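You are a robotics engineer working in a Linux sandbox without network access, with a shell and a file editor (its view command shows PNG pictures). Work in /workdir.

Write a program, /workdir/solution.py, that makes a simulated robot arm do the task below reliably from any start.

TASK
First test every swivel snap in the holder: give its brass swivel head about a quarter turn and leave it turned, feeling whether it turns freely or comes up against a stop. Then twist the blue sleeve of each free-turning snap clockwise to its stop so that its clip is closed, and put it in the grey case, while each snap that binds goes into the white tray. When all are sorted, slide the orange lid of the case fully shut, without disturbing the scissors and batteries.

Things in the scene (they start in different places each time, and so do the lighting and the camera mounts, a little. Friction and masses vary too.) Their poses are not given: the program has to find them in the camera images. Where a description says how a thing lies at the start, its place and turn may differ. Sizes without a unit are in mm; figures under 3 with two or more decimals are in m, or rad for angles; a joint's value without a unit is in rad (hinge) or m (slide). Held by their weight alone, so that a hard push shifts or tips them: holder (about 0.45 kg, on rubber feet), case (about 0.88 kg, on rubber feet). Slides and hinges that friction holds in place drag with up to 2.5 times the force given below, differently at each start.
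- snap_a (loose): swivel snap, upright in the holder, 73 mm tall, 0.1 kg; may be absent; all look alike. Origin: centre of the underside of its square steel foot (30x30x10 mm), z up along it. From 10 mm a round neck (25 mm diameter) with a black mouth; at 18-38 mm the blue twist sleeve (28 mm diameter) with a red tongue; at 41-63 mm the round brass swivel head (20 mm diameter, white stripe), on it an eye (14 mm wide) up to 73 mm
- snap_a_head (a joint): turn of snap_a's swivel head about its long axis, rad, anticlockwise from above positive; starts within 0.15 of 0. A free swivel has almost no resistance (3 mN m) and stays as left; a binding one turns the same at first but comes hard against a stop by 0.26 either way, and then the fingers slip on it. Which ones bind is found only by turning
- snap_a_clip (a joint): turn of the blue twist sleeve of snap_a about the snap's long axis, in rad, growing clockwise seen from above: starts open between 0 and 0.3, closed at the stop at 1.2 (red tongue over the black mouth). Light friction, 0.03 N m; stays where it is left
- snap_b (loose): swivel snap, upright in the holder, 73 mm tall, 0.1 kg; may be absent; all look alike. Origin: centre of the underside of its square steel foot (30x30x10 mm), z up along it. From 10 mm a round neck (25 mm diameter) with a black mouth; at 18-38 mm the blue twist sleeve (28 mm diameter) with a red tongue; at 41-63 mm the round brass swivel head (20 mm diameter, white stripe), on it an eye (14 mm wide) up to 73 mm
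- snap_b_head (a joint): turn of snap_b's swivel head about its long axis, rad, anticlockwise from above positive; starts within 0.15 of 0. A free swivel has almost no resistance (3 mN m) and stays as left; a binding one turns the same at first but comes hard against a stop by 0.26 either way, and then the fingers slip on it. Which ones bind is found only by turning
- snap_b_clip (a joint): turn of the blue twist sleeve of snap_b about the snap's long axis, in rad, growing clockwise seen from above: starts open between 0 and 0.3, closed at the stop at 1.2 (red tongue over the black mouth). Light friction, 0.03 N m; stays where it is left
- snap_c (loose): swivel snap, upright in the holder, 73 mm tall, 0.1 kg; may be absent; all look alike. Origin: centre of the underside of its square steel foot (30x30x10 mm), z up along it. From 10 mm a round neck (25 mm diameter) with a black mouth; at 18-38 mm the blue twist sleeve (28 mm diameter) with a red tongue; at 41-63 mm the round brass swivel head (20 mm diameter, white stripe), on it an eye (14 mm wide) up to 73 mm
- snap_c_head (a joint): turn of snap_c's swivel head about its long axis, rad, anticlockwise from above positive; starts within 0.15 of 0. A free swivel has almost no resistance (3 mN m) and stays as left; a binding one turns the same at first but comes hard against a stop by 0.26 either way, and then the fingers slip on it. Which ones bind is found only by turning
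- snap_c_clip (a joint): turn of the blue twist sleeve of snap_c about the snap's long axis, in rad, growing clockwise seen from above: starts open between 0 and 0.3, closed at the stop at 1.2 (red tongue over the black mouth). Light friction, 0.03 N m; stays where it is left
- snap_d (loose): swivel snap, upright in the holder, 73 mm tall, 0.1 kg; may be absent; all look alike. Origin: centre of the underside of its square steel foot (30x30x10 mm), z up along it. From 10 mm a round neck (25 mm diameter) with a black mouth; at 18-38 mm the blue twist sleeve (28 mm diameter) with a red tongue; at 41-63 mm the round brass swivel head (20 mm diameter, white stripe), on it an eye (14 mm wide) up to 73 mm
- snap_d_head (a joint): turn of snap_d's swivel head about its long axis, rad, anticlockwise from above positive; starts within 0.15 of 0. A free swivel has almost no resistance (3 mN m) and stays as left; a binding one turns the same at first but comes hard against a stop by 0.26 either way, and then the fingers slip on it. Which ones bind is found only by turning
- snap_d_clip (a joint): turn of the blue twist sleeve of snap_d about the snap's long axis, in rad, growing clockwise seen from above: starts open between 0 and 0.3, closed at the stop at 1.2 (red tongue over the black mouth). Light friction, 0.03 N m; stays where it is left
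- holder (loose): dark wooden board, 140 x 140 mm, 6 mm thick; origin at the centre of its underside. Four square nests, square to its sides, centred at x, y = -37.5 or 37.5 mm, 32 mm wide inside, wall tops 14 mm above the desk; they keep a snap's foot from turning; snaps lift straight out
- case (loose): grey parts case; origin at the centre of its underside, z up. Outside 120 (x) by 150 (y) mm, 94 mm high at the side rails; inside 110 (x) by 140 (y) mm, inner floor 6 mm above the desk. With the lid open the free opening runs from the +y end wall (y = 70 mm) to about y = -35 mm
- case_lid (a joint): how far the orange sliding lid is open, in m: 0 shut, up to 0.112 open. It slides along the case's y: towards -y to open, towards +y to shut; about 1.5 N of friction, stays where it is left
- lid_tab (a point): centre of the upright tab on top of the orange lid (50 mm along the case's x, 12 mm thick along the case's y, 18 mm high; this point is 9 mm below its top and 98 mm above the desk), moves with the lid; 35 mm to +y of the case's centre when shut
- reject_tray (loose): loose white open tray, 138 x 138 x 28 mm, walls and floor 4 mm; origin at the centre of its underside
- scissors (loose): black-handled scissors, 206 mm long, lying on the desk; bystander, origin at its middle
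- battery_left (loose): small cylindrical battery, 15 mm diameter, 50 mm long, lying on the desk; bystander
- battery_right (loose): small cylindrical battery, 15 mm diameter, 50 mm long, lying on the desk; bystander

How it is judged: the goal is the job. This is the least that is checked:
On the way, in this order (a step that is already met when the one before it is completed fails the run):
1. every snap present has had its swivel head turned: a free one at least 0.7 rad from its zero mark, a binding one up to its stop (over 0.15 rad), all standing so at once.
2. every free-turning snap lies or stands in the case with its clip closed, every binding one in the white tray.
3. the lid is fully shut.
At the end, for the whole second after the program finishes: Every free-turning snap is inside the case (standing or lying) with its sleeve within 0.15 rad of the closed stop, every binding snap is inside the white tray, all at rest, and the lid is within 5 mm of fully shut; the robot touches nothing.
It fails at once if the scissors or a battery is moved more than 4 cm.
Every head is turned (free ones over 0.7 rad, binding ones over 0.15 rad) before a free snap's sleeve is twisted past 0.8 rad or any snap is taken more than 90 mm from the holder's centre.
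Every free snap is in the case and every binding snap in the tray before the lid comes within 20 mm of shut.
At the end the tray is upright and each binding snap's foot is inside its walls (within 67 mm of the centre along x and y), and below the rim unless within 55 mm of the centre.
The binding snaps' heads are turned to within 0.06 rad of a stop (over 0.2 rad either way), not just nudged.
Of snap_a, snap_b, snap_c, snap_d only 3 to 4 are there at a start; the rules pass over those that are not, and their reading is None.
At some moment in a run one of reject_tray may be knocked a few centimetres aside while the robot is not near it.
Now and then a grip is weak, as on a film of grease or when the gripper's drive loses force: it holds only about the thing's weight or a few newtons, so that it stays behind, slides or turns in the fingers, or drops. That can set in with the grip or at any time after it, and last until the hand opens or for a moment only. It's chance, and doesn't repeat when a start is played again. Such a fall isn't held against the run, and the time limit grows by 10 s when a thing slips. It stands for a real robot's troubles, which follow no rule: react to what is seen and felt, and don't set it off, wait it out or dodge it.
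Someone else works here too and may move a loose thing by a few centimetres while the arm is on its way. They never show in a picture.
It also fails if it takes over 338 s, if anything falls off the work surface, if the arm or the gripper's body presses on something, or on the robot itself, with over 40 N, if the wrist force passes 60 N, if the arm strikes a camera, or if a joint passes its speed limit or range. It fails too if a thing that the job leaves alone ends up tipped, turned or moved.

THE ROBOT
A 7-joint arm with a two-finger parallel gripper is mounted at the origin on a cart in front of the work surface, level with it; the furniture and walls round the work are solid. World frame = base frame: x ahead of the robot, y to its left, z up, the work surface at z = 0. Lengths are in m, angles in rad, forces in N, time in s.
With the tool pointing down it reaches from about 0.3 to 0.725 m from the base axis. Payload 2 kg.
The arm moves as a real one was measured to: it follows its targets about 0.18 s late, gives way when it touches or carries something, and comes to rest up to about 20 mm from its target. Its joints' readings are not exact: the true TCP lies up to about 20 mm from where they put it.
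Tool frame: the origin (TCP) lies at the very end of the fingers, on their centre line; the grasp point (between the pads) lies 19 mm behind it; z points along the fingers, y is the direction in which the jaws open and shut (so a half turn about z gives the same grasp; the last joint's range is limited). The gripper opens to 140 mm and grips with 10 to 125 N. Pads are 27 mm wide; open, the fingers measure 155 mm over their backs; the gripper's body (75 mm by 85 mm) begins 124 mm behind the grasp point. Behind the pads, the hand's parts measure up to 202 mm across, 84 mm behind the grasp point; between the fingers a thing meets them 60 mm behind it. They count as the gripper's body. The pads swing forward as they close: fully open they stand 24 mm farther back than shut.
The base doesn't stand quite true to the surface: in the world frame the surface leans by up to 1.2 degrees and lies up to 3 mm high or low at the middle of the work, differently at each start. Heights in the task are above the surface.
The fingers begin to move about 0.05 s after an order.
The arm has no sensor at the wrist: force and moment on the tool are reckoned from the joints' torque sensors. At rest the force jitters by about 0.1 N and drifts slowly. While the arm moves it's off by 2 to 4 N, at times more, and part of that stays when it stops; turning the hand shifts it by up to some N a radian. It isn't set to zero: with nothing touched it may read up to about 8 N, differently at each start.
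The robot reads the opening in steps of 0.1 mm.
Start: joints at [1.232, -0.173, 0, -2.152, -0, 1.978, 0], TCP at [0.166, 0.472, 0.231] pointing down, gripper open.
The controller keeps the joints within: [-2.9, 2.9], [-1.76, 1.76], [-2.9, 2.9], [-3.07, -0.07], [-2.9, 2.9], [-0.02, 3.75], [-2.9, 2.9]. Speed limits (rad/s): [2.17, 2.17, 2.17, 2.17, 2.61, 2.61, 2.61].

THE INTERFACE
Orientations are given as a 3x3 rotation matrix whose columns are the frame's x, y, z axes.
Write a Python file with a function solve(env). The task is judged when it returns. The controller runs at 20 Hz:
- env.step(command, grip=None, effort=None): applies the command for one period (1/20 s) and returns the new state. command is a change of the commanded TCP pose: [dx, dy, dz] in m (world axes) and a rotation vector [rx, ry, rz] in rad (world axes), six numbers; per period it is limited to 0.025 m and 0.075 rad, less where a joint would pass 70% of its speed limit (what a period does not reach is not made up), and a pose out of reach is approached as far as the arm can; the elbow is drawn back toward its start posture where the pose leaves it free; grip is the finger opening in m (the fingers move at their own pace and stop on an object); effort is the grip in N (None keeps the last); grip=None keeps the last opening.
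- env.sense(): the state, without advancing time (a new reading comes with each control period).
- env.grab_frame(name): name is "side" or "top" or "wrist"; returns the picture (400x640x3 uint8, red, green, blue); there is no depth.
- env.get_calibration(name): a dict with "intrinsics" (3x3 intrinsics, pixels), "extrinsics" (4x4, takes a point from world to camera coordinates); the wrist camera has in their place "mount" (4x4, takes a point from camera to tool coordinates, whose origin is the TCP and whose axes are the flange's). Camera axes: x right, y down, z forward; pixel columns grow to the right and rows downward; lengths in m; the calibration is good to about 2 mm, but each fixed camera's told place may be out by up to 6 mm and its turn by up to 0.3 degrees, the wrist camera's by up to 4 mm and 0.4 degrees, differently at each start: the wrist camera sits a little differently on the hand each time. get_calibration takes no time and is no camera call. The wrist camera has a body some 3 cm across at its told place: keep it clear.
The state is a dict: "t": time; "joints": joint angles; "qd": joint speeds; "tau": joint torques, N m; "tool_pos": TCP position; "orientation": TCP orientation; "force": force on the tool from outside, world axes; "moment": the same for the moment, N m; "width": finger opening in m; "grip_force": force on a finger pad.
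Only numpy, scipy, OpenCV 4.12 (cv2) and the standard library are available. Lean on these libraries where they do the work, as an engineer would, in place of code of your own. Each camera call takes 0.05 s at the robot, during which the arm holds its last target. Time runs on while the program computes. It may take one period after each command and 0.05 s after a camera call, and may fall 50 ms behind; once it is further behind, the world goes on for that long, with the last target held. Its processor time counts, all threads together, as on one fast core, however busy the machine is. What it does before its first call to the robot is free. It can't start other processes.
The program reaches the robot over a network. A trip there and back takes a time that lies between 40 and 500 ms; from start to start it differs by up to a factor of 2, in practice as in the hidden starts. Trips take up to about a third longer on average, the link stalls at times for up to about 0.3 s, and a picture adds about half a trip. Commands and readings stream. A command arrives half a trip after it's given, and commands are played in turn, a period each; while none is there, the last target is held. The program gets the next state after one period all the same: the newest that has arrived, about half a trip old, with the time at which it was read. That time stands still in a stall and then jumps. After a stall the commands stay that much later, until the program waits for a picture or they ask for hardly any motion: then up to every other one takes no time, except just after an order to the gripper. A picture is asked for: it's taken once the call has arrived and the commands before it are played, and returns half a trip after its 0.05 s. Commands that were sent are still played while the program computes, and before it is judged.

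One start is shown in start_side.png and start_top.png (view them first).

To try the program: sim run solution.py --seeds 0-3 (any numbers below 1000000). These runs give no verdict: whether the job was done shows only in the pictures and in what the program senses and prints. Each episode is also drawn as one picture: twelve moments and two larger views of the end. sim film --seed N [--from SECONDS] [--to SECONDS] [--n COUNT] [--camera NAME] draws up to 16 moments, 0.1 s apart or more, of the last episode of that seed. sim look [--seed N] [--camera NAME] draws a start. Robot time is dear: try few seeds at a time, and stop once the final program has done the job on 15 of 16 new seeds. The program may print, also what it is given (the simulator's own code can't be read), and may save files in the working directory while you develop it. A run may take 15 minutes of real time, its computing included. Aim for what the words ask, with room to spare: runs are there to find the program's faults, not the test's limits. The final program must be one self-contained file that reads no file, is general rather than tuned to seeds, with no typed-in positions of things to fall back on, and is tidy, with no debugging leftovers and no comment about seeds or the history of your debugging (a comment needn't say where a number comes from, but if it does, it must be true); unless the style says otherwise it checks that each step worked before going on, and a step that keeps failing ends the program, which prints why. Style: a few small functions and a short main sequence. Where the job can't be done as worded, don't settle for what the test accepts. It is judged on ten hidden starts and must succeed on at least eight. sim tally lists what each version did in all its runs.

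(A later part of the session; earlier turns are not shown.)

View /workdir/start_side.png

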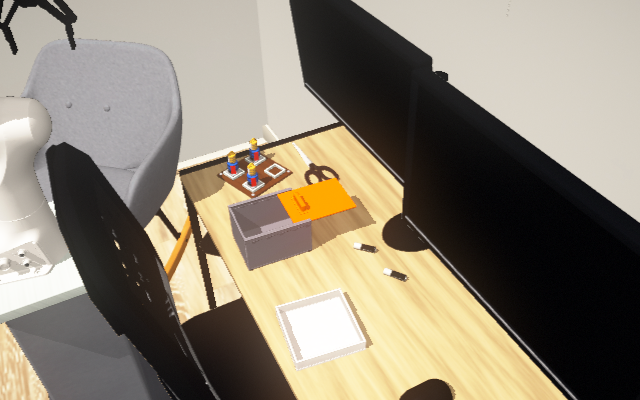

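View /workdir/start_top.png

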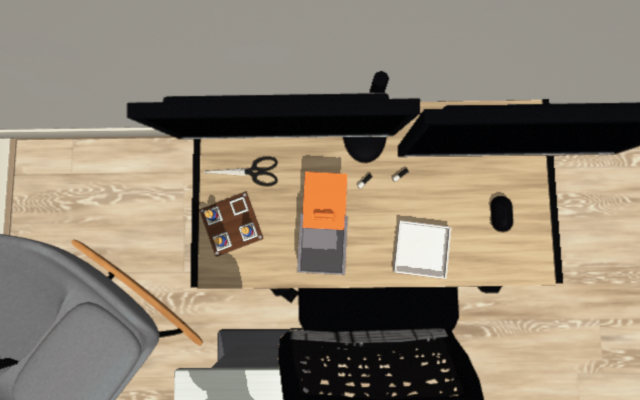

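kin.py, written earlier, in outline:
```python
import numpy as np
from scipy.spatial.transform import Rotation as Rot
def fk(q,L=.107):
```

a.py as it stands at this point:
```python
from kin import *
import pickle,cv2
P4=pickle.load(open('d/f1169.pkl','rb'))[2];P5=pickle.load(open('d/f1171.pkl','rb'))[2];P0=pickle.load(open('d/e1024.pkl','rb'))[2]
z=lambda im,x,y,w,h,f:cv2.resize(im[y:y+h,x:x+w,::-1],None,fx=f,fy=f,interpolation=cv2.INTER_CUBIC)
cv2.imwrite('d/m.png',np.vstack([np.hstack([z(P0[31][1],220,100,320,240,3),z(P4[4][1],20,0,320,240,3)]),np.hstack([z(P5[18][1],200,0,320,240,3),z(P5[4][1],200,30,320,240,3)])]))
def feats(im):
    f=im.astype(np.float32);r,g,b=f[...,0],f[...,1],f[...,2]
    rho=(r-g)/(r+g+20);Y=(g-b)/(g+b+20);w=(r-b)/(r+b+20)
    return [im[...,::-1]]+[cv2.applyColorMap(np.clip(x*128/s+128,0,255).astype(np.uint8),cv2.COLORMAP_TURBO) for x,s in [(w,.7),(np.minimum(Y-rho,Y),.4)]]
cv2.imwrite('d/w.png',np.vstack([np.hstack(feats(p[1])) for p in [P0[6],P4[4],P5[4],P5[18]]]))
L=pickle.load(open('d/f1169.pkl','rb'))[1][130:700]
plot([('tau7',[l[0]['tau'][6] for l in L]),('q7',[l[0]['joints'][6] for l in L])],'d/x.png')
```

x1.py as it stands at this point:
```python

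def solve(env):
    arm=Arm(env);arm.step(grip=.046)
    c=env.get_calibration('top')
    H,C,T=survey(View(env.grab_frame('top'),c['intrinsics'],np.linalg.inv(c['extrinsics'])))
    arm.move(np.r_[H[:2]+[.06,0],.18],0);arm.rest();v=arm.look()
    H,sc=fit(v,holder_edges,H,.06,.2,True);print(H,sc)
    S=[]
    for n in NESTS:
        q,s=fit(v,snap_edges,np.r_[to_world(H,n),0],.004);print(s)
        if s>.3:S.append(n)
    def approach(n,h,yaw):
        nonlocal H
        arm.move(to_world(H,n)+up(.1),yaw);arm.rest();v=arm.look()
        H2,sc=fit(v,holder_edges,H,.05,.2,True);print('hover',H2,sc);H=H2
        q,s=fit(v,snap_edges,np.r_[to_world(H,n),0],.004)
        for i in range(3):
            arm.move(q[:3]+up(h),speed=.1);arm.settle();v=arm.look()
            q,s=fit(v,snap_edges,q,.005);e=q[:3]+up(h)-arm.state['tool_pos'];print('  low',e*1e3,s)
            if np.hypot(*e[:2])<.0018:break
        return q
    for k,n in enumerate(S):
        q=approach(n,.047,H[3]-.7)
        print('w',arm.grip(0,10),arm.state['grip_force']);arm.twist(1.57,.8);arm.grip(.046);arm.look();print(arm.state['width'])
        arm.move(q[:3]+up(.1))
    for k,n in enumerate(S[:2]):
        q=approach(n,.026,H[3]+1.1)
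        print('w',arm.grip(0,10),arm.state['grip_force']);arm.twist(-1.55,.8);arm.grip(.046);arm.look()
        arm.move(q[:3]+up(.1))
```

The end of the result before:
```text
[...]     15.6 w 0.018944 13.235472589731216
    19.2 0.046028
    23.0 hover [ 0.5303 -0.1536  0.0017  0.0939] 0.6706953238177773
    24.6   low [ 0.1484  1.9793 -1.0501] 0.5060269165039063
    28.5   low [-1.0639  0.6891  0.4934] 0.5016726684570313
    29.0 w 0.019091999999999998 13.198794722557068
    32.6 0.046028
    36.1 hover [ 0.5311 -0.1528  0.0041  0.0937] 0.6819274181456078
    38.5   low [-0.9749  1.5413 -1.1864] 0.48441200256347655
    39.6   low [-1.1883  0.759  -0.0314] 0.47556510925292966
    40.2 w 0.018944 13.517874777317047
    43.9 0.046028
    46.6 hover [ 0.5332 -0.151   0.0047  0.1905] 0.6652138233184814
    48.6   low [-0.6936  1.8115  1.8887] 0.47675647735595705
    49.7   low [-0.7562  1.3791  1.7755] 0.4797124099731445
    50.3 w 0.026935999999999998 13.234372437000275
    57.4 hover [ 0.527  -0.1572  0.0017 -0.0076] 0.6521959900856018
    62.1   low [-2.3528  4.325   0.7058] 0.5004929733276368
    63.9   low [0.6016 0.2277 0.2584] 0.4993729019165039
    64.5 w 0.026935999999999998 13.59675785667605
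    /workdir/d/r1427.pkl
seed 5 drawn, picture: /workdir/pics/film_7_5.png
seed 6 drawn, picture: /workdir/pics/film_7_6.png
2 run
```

```bash
cd /workdir; cat > a.py <<'E'
from kin import *
import pickle,cv2,sys
S=[];ims=[]
for f in ['d/r1426.pkl','d/r1427.pkl']:
    cal,L,P,F=pickle.load(open(f,'rb'))
    idx=[i for i,l in enumerate(L) if l[0]['width']<.032]
    l=[L[i] for i in idx]
    S+=[('Mz',[x[0]['moment'][2] for x in l]),('q7',[x[0]['joints'][6] for x in l]),('F',[x[0]['force'] for x in l]),('xy',[np.clip(x[0]['tool_pos']-l[max([0]+[j for j in range(1,k+1) if idx[j]-idx[j-1]>1])][0]['tool_pos'],-.01,.01) for k,x in enumerate(l)])]
    ims+=[cv2.resize(p[1][170:290,270:380,::-1],None,fx=2.9,fy=2.9,interpolation=cv2.INTER_CUBIC) for p in P if p[2]['tool_pos'][2]<.07]
plot(S,'d/m.png')
ims+=[ims[0]*0]*(-len(ims)%6)
cv2.imwrite('d/w.png',np.vstack([np.hstack(ims[i:i+6]) for i in range(0,len(ims),6)]))
E
python3 a.py
```

View /workdir/d/m.png

View /workdir/d/w.png

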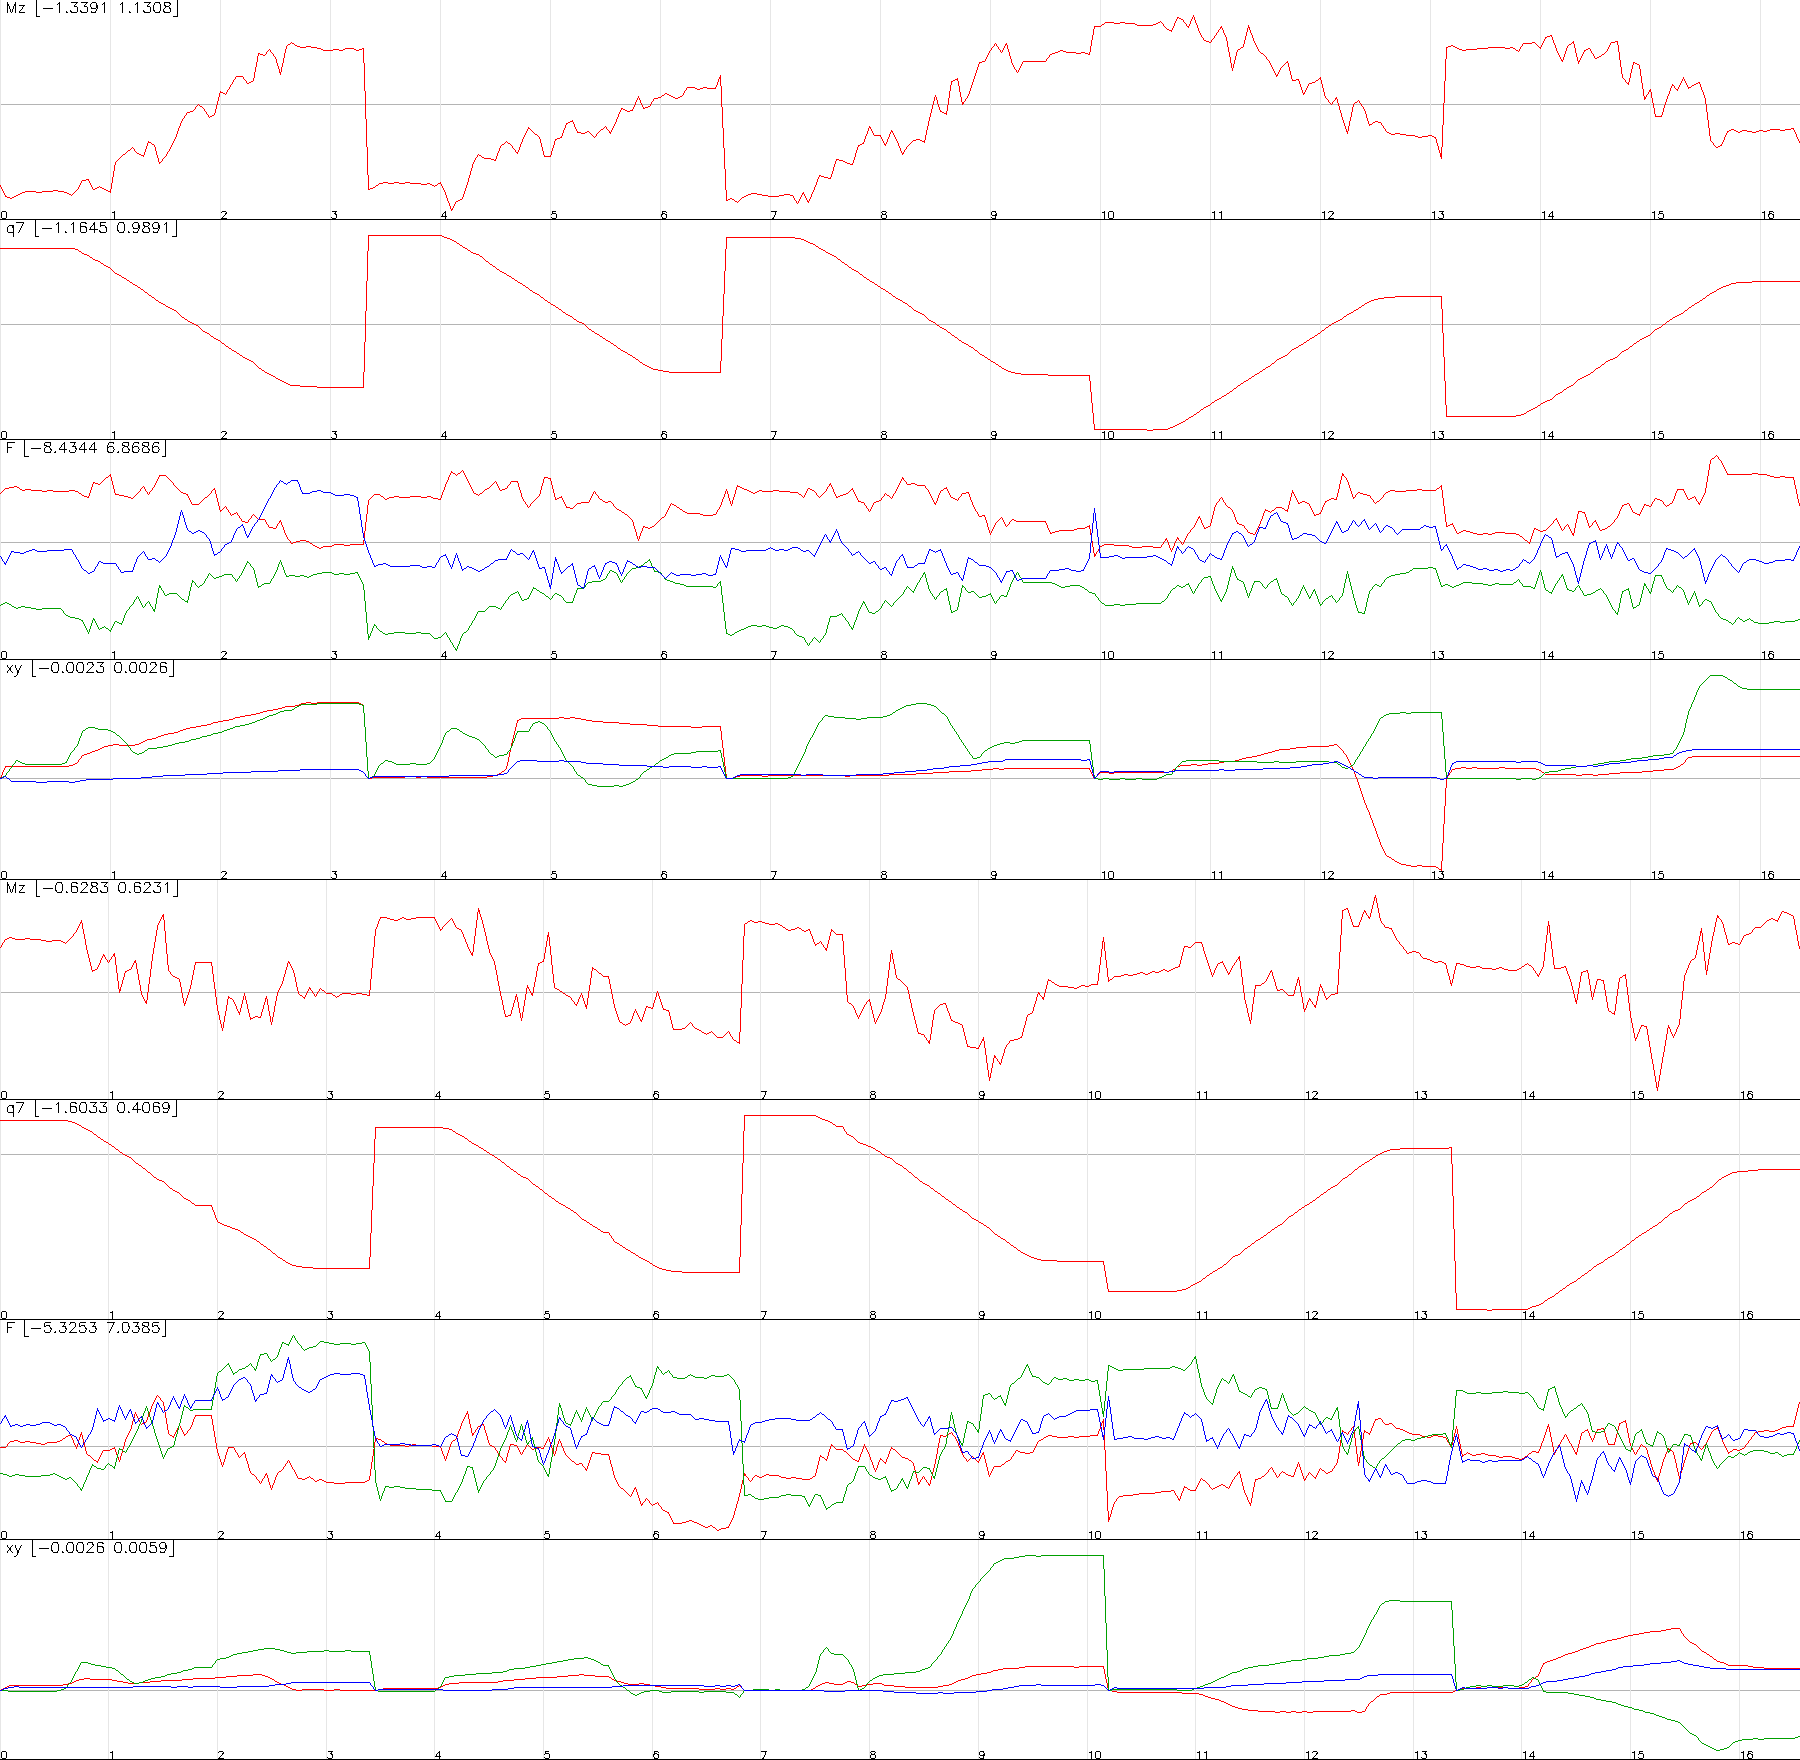

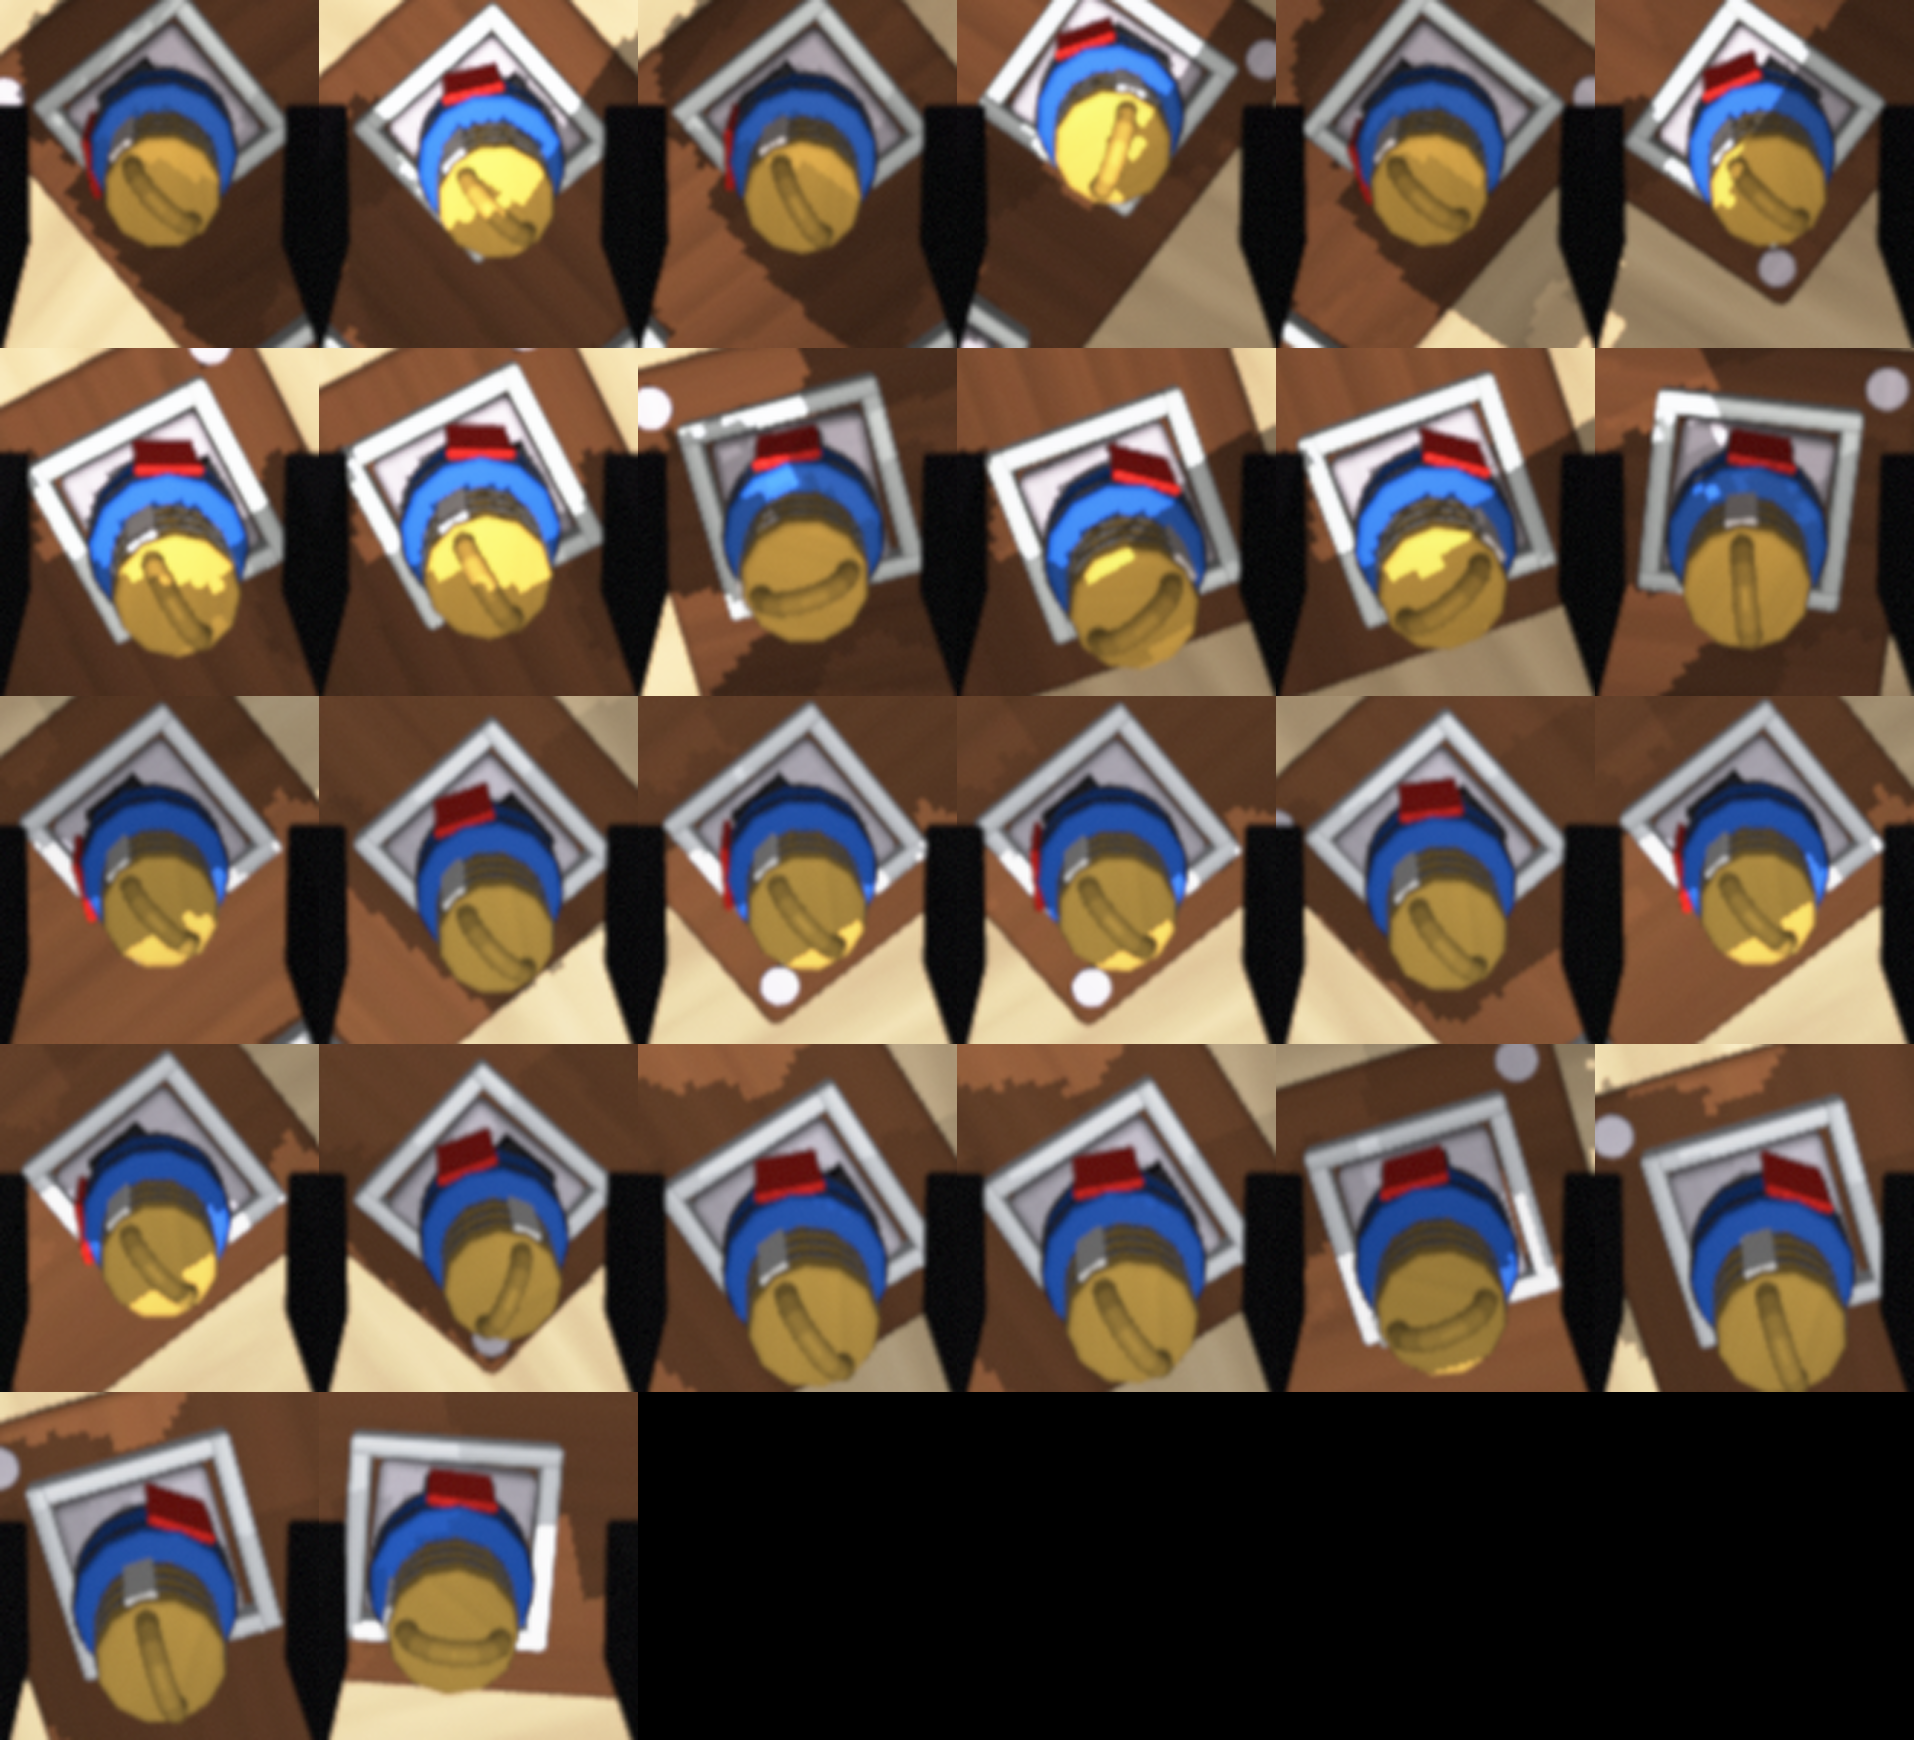

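```bash
cd /workdir; cat > a.py <<'E'
from kin import *
import pickle,cv2,sys
np.set_printoptions(precision=3,suppress=True,linewidth=150)
S=[]
for f in ['d/r1426.pkl','d/r1427.pkl']:
    cal,L,P,F=pickle.load(open(f,'rb'))
    idx=[i for i,l in enumerate(L) if l[0]['width']<.032]
    free=[i for i,l in enumerate(L) if l[0]['width']>.04 and l[0]['t']>7]
    R=np.array([l[0]['orientation'] for l in L]);Fw=np.array([l[0]['force'] for l in L]);Mw=np.array([l[0]['moment'] for l in L])
    Ft=np.einsum('nji,nj->ni',R,Fw);Mt=np.einsum('nji,nj->ni',R,Mw)
    for nm,A in [('Fw',Fw),('Ft',Ft),('both',np.c_[Ft,Fw]),('FtMt',np.c_[Ft,Mt[:,:2]]),('all',np.c_[Ft,Fw,Mt[:,:2],Mw[:,:2]])]:
        A=np.c_[A,np.ones(len(A))];c=np.linalg.lstsq(A[free],Mt[free,2],rcond=None)[0];res=Mt[:,2]-A@c;print(nm,c,res[free].std())
    yaw=np.arctan2(R[:,1,0],R[:,0,0]);cy=np.array([l[1][5] for l in L])+yaw[0]
    S+=[('tau7',[L[i][0]['tau'][6] for i in idx]),('res',res[idx]),('yawerr',np.clip(cy-yaw,-.06,.06)[idx]),('gf',[L[i][0]['grip_force'] for i in idx])]
plot(S,'d/m.png')
E
python3 a.py
```

View /workdir/d/m.png

```text
Fw [ 0.421 -0.171  0.047 -1.726] 0.3686668232980707
Ft [ 0.165 -0.121 -0.    -0.015] 0.029996051516756217
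both [ 0.166 -0.121 -0.145 -0.002  0.    -0.145 -0.011] 0.029347035263385786
FtMt [-0.009  0.009  0.     0.417  0.579  0.03 ] 0.01840350734398276
all [-0.043  0.021  0.141  0.012 -0.013  0.139  0.452  0.696  0.07   0.034  0.067] 0.01638143207505817
Fw [-0.052  0.019  0.    -0.247] 0.19144208768553195
Ft [-0.14  -0.108 -0.002 -0.006] 0.026418058707619926
both [-0.143 -0.104 -0.055  0.006  0.006 -0.053 -0.001] 0.025041444475244156
FtMt [-0.112 -0.087 -0.003  0.135 -0.172 -0.021] 0.02606582644101697
all [-0.117 -0.084 -0.066  0.005  0.003 -0.061  0.127 -0.164  0.02  -0.005 -0.014] 0.02470704663555383
```

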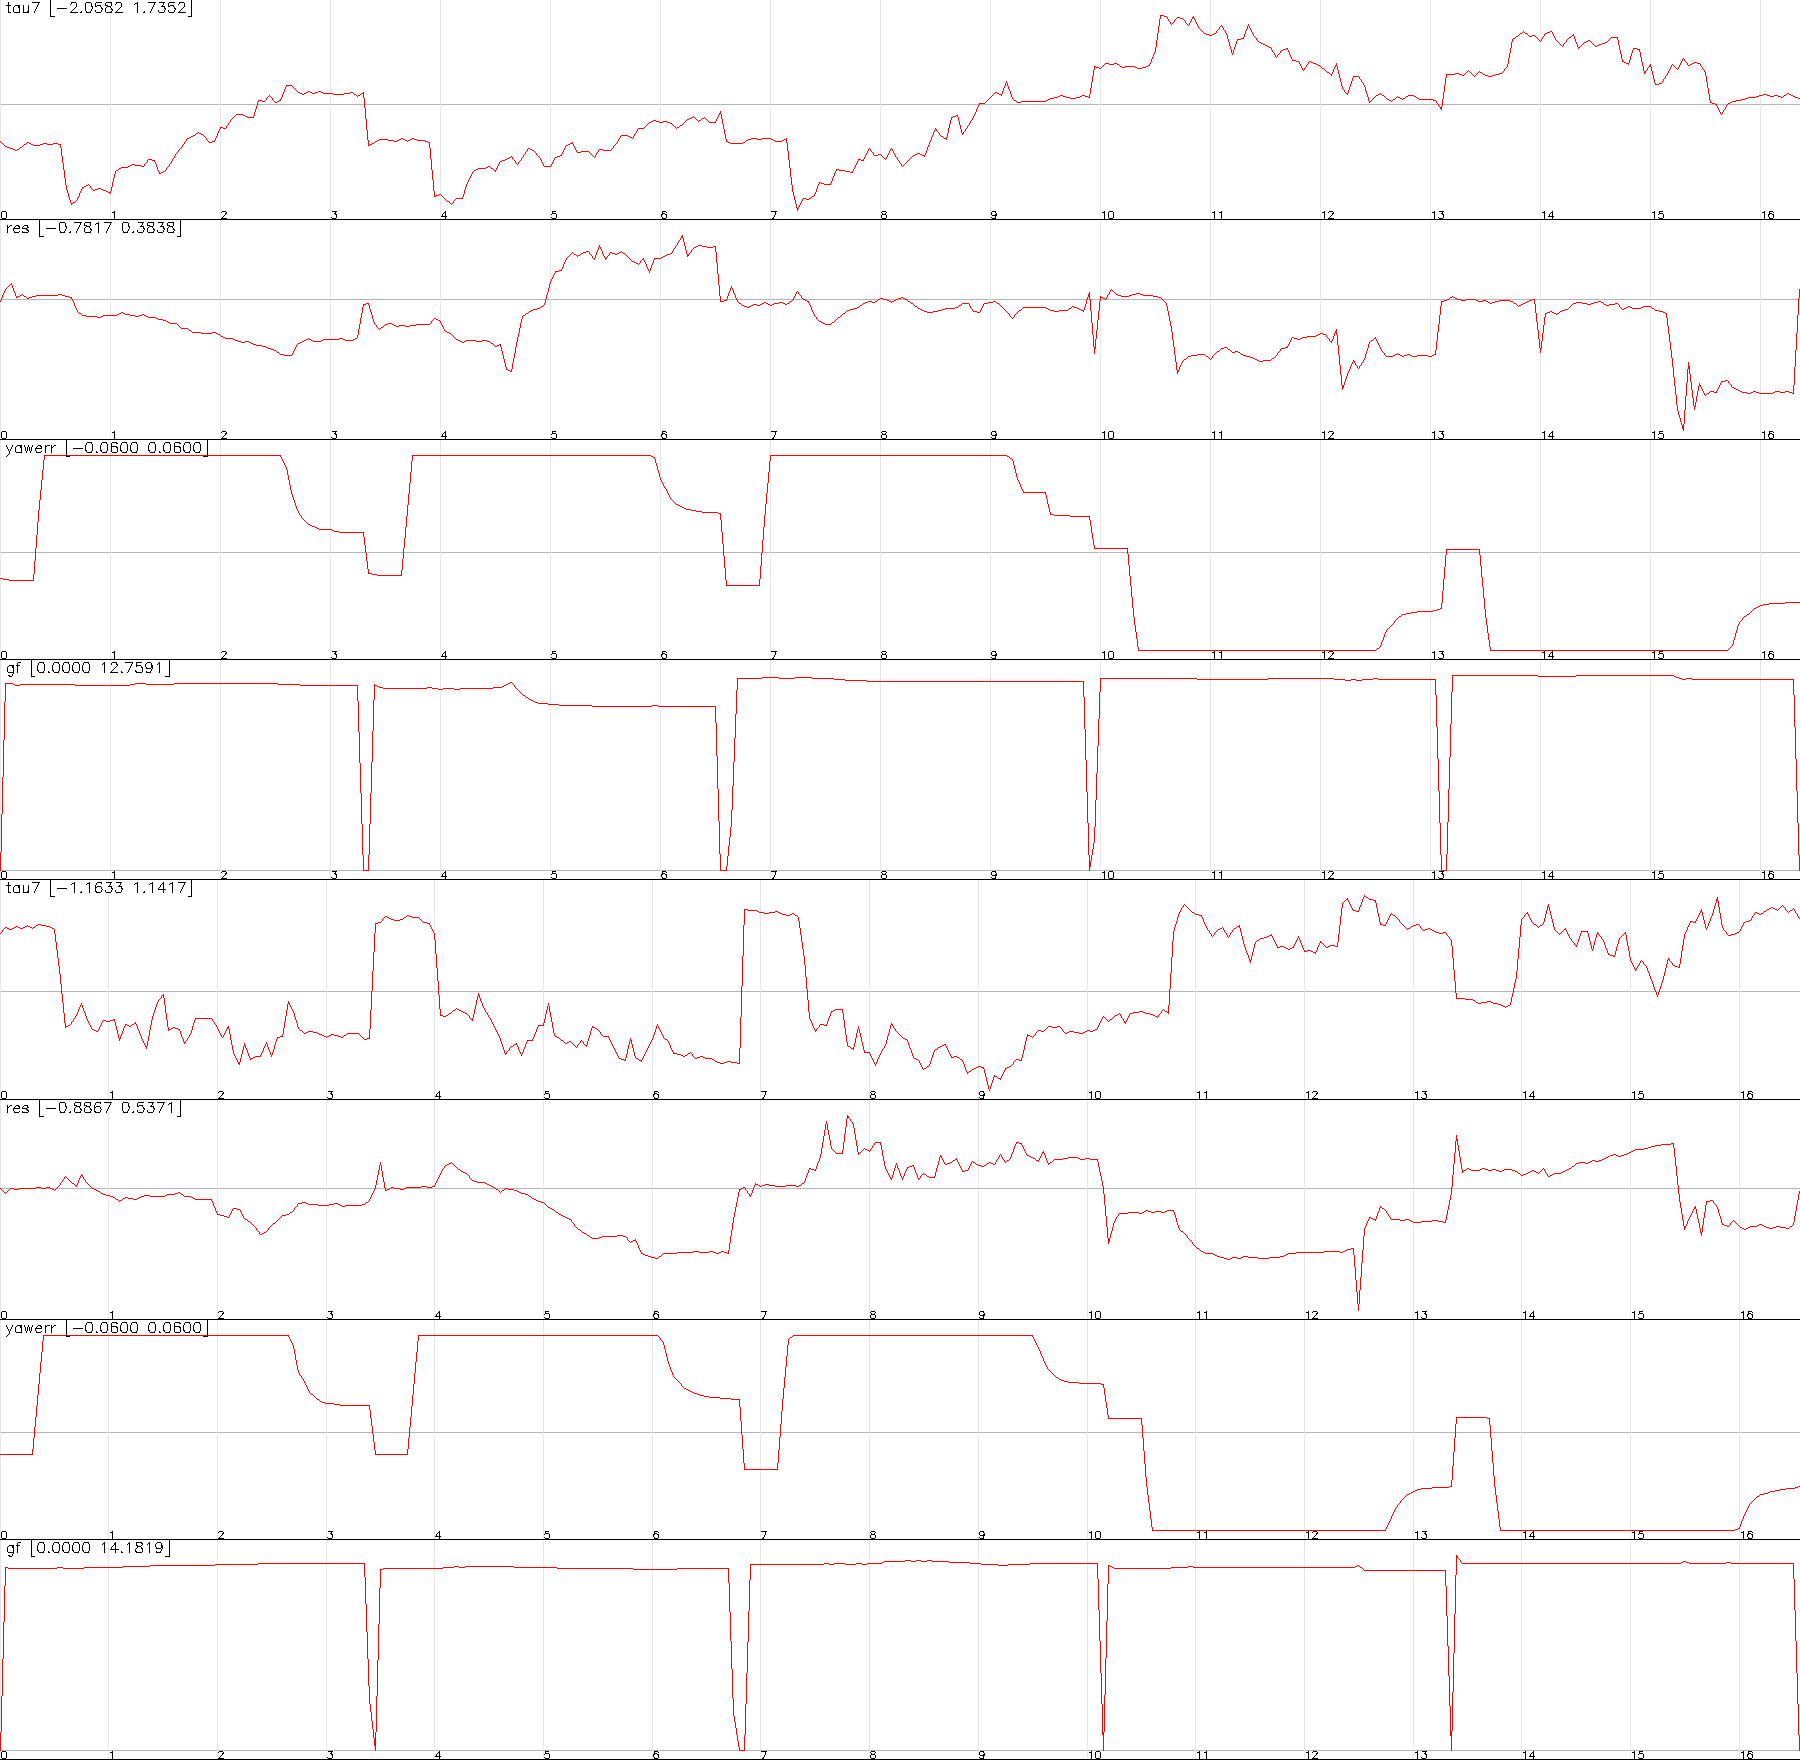

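```bash
cd /workdir; cat > a.py <<'E'
from kin import *
import pickle,cv2,sys
np.set_printoptions(precision=3,suppress=True,linewidth=150)
S=[]
for f in ['d/r1426.pkl','d/r1427.pkl','d/e1024.pkl','d/f1169.pkl']:
    cal,L,*_=pickle.load(open(f,'rb'))
    idx=[i for i,l in enumerate(L) if l[0]['width']<.032]
    free=[i for i,l in enumerate(L) if l[0]['width']>.04 and l[0]['t']<11]
    R=np.array([l[0]['orientation'] for l in L]);Fw=np.array([l[0]['force'] for l in L]);Mw=np.array([l[0]['moment'] for l in L])
    Ft=np.einsum('nji,nj->ni',R,Fw);Mt=np.einsum('nji,nj->ni',R,Mw)
    A=np.c_[Ft,np.ones(len(Ft))];c=np.linalg.lstsq(A[free],Mt[free],rcond=None)[0];print(c.T,(Mt-A@c)[free].std(0));Mres=Mt-A@c
    A=np.c_[Mt[:,:2],np.ones(len(A))];c=np.linalg.lstsq(A[free],Mt[free,2],rcond=None)[0];res=Mt[:,2]-A@c;print(c,res[free].std())
    if 'r14' in f:S+=[('res',res[idx]),('Mres',Mres[idx]),('all',res)]
plot(S,'d/m.png',H=280)
E
python3 a.py
```

View /workdir/d/m.png

```text
[[ 0.003 -0.299 -0.161 -0.028]
 [ 0.294 -0.013  0.126 -0.017]
 [ 0.169 -0.12   0.    -0.035]] [0.058 0.039 0.04 ]
[ 0.386  0.572 -0.014] 0.029560051025260478
[[-0.002 -0.161  0.131 -0.048]
 [ 0.176 -0.012  0.102 -0.125]
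 [-0.145 -0.113 -0.008  0.009]] [0.027 0.037 0.029]
[ 0.73  -0.817 -0.043] 0.03524166167366115
[[ 0.    -0.161 -0.044 -0.045]
 [ 0.154 -0.002 -0.008  0.022]
 [ 0.05   0.009  0.    -0.006]] [0.018 0.022 0.007]
[-0.06   0.321 -0.012] 0.010460293849400976
[[ 0.038 -0.231 -0.011 -0.182]
 [ 0.163 -0.058  0.037 -0.197]
 [-0.031 -0.03   0.008  0.074]] [0.009 0.005 0.005]
[ 0.198 -0.103  0.126] 0.005604394902359832
```

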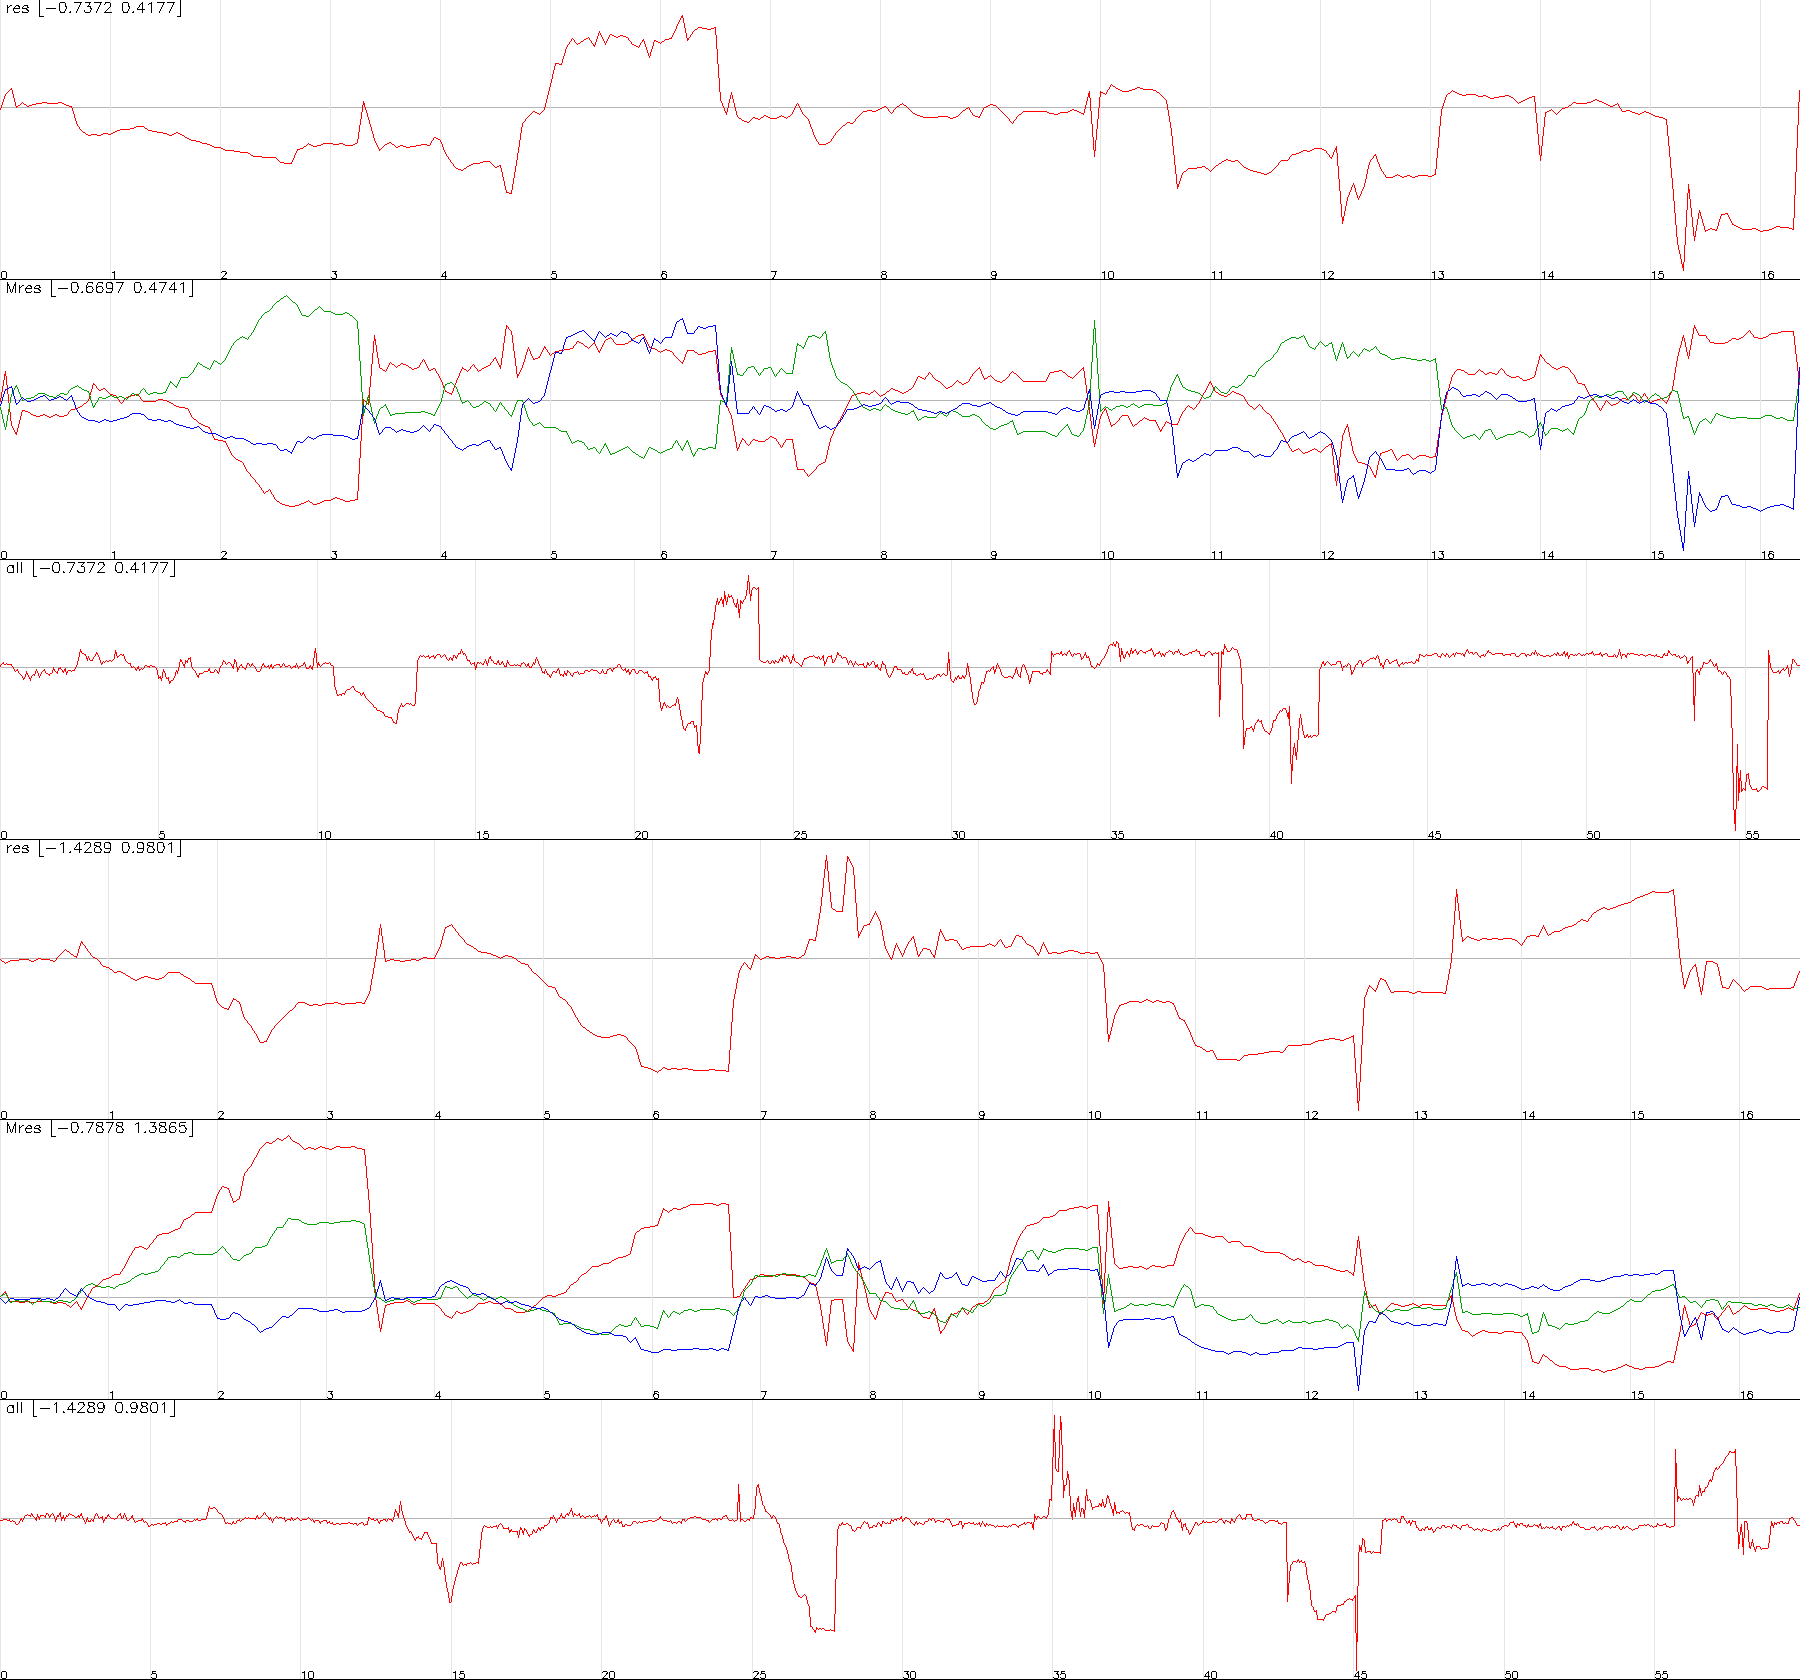

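```bash
cd /workdir; python3 - <<'E'
s=open('x1.py').read()
s=s[:s.index('    for k,n in enumerate(S):')]+'''    for k,n in enumerate([S[2],S[2],S[2],S[0]]):
        q=approach(n,.047,H[3]-.3)
        if k==0:
            arm.grip(.021,10)
            for w in np.arange(.0204,.0170,-.0002):
                for i in range(6):arm.step(grip=w)
                print('%.1f %.2f %.2f'%(w*1e3,arm.state['width']*1e3,arm.state['grip_force']))
        print('w',arm.grip(0,10),arm.state['grip_force'])
        if k==2: arm.move(arm.goal-up(.008));arm.rest()
        arm.twist(.7*(-1)**k,.25);arm.grip(.046);arm.look();print(arm.state['width'])
        arm.move(q[:3]+up(.1))
    approach(n,.09,H[3])
'''
open('x2.py','w').write(s)
E
cat v.py x2.py devwrap.py > dev.py; sim run dev.py --seeds 6
```

```text
seed 6: ran (62.23 s, 1.46 s of it while the program computed)
  peaks (forces smoothed over 0.04 s; joint_speed as a share of its limit): {'wrist_N': 1.83, 'joint_speed': 0.52}; upsets: ['reject_tray knocked at 8.0 s']
  printed:
    8.3 [ 0.5315 -0.1549  0.0024  0.0899] 0.7002396583557129
    8.3 0.06936727046966552
    8.3 0.479582405090332
    8.3 0.5009810638427734
    8.3 0.5023053741455078
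    10.1 hover [ 0.531  -0.153   0.0039  0.0944] 0.6791985970956308
    12.2   low [-0.2681  2.4567 -1.0539] 0.45560871124267577
    13.1   low [-1.4752  0.2436 -1.1176] 0.44734748840332034
    13.8 20.4 20.42 0.15
    14.1 20.2 20.28 0.78
    14.4 20.0 20.13 1.66
    14.6 19.8 19.98 2.19
    15.0 19.6 19.83 2.74
    15.3 19.4 19.68 3.98
    15.6 19.2 19.54 5.37
    15.9 19.0 19.39 6.88
    16.2 18.8 19.39 8.47
    16.5 18.6 19.24 9.67
    16.8 18.4 19.24 9.68
    17.1 18.2 19.24 9.68
    17.4 18.0 19.24 9.68
    17.7 17.8 19.24 9.68
    18.0 17.6 19.24 9.68
    18.3 17.4 19.24 9.68
    18.6 17.2 19.24 9.68
    19.2 w 0.01924 9.676050245761871
    23.8 0.046028
    26.5 hover [ 0.5313 -0.1525  0.0039  0.0949] 0.6790168590115425
    29.7   low [-1.3415  0.8371 -0.1613] 0.45706768035888673
    30.3 w 0.018944 12.792671620845795
    34.6 0.046028
    37.1 hover [ 0.5312 -0.1526  0.0039  0.0947] 0.6776016800491899
    40.6   low [0.4487 0.5532 0.    ] 0.43284088134765625
    41.2 w 0.018944 13.164900988340378
    46.2 0.046028
    48.7 hover [ 0.5319 -0.1524  0.0037  0.0999] 0.6145985396866945
    51.4   low [-0.3718  1.2699 -0.9705] 0.4717273712158203
    52.0 w 0.018944 13.360210955142975
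    56.0 0.046028
    58.9 hover [ 0.5322 -0.152   0.0039  0.0987] 0.6163175370958116
    60.8   low [ 0.3541 -0.1051  0.4137] 0.482794303894043
    /workdir/d/r1560.pkl
seed 6 drawn, picture: /workdir/pics/film_8_6.png
1 run
```

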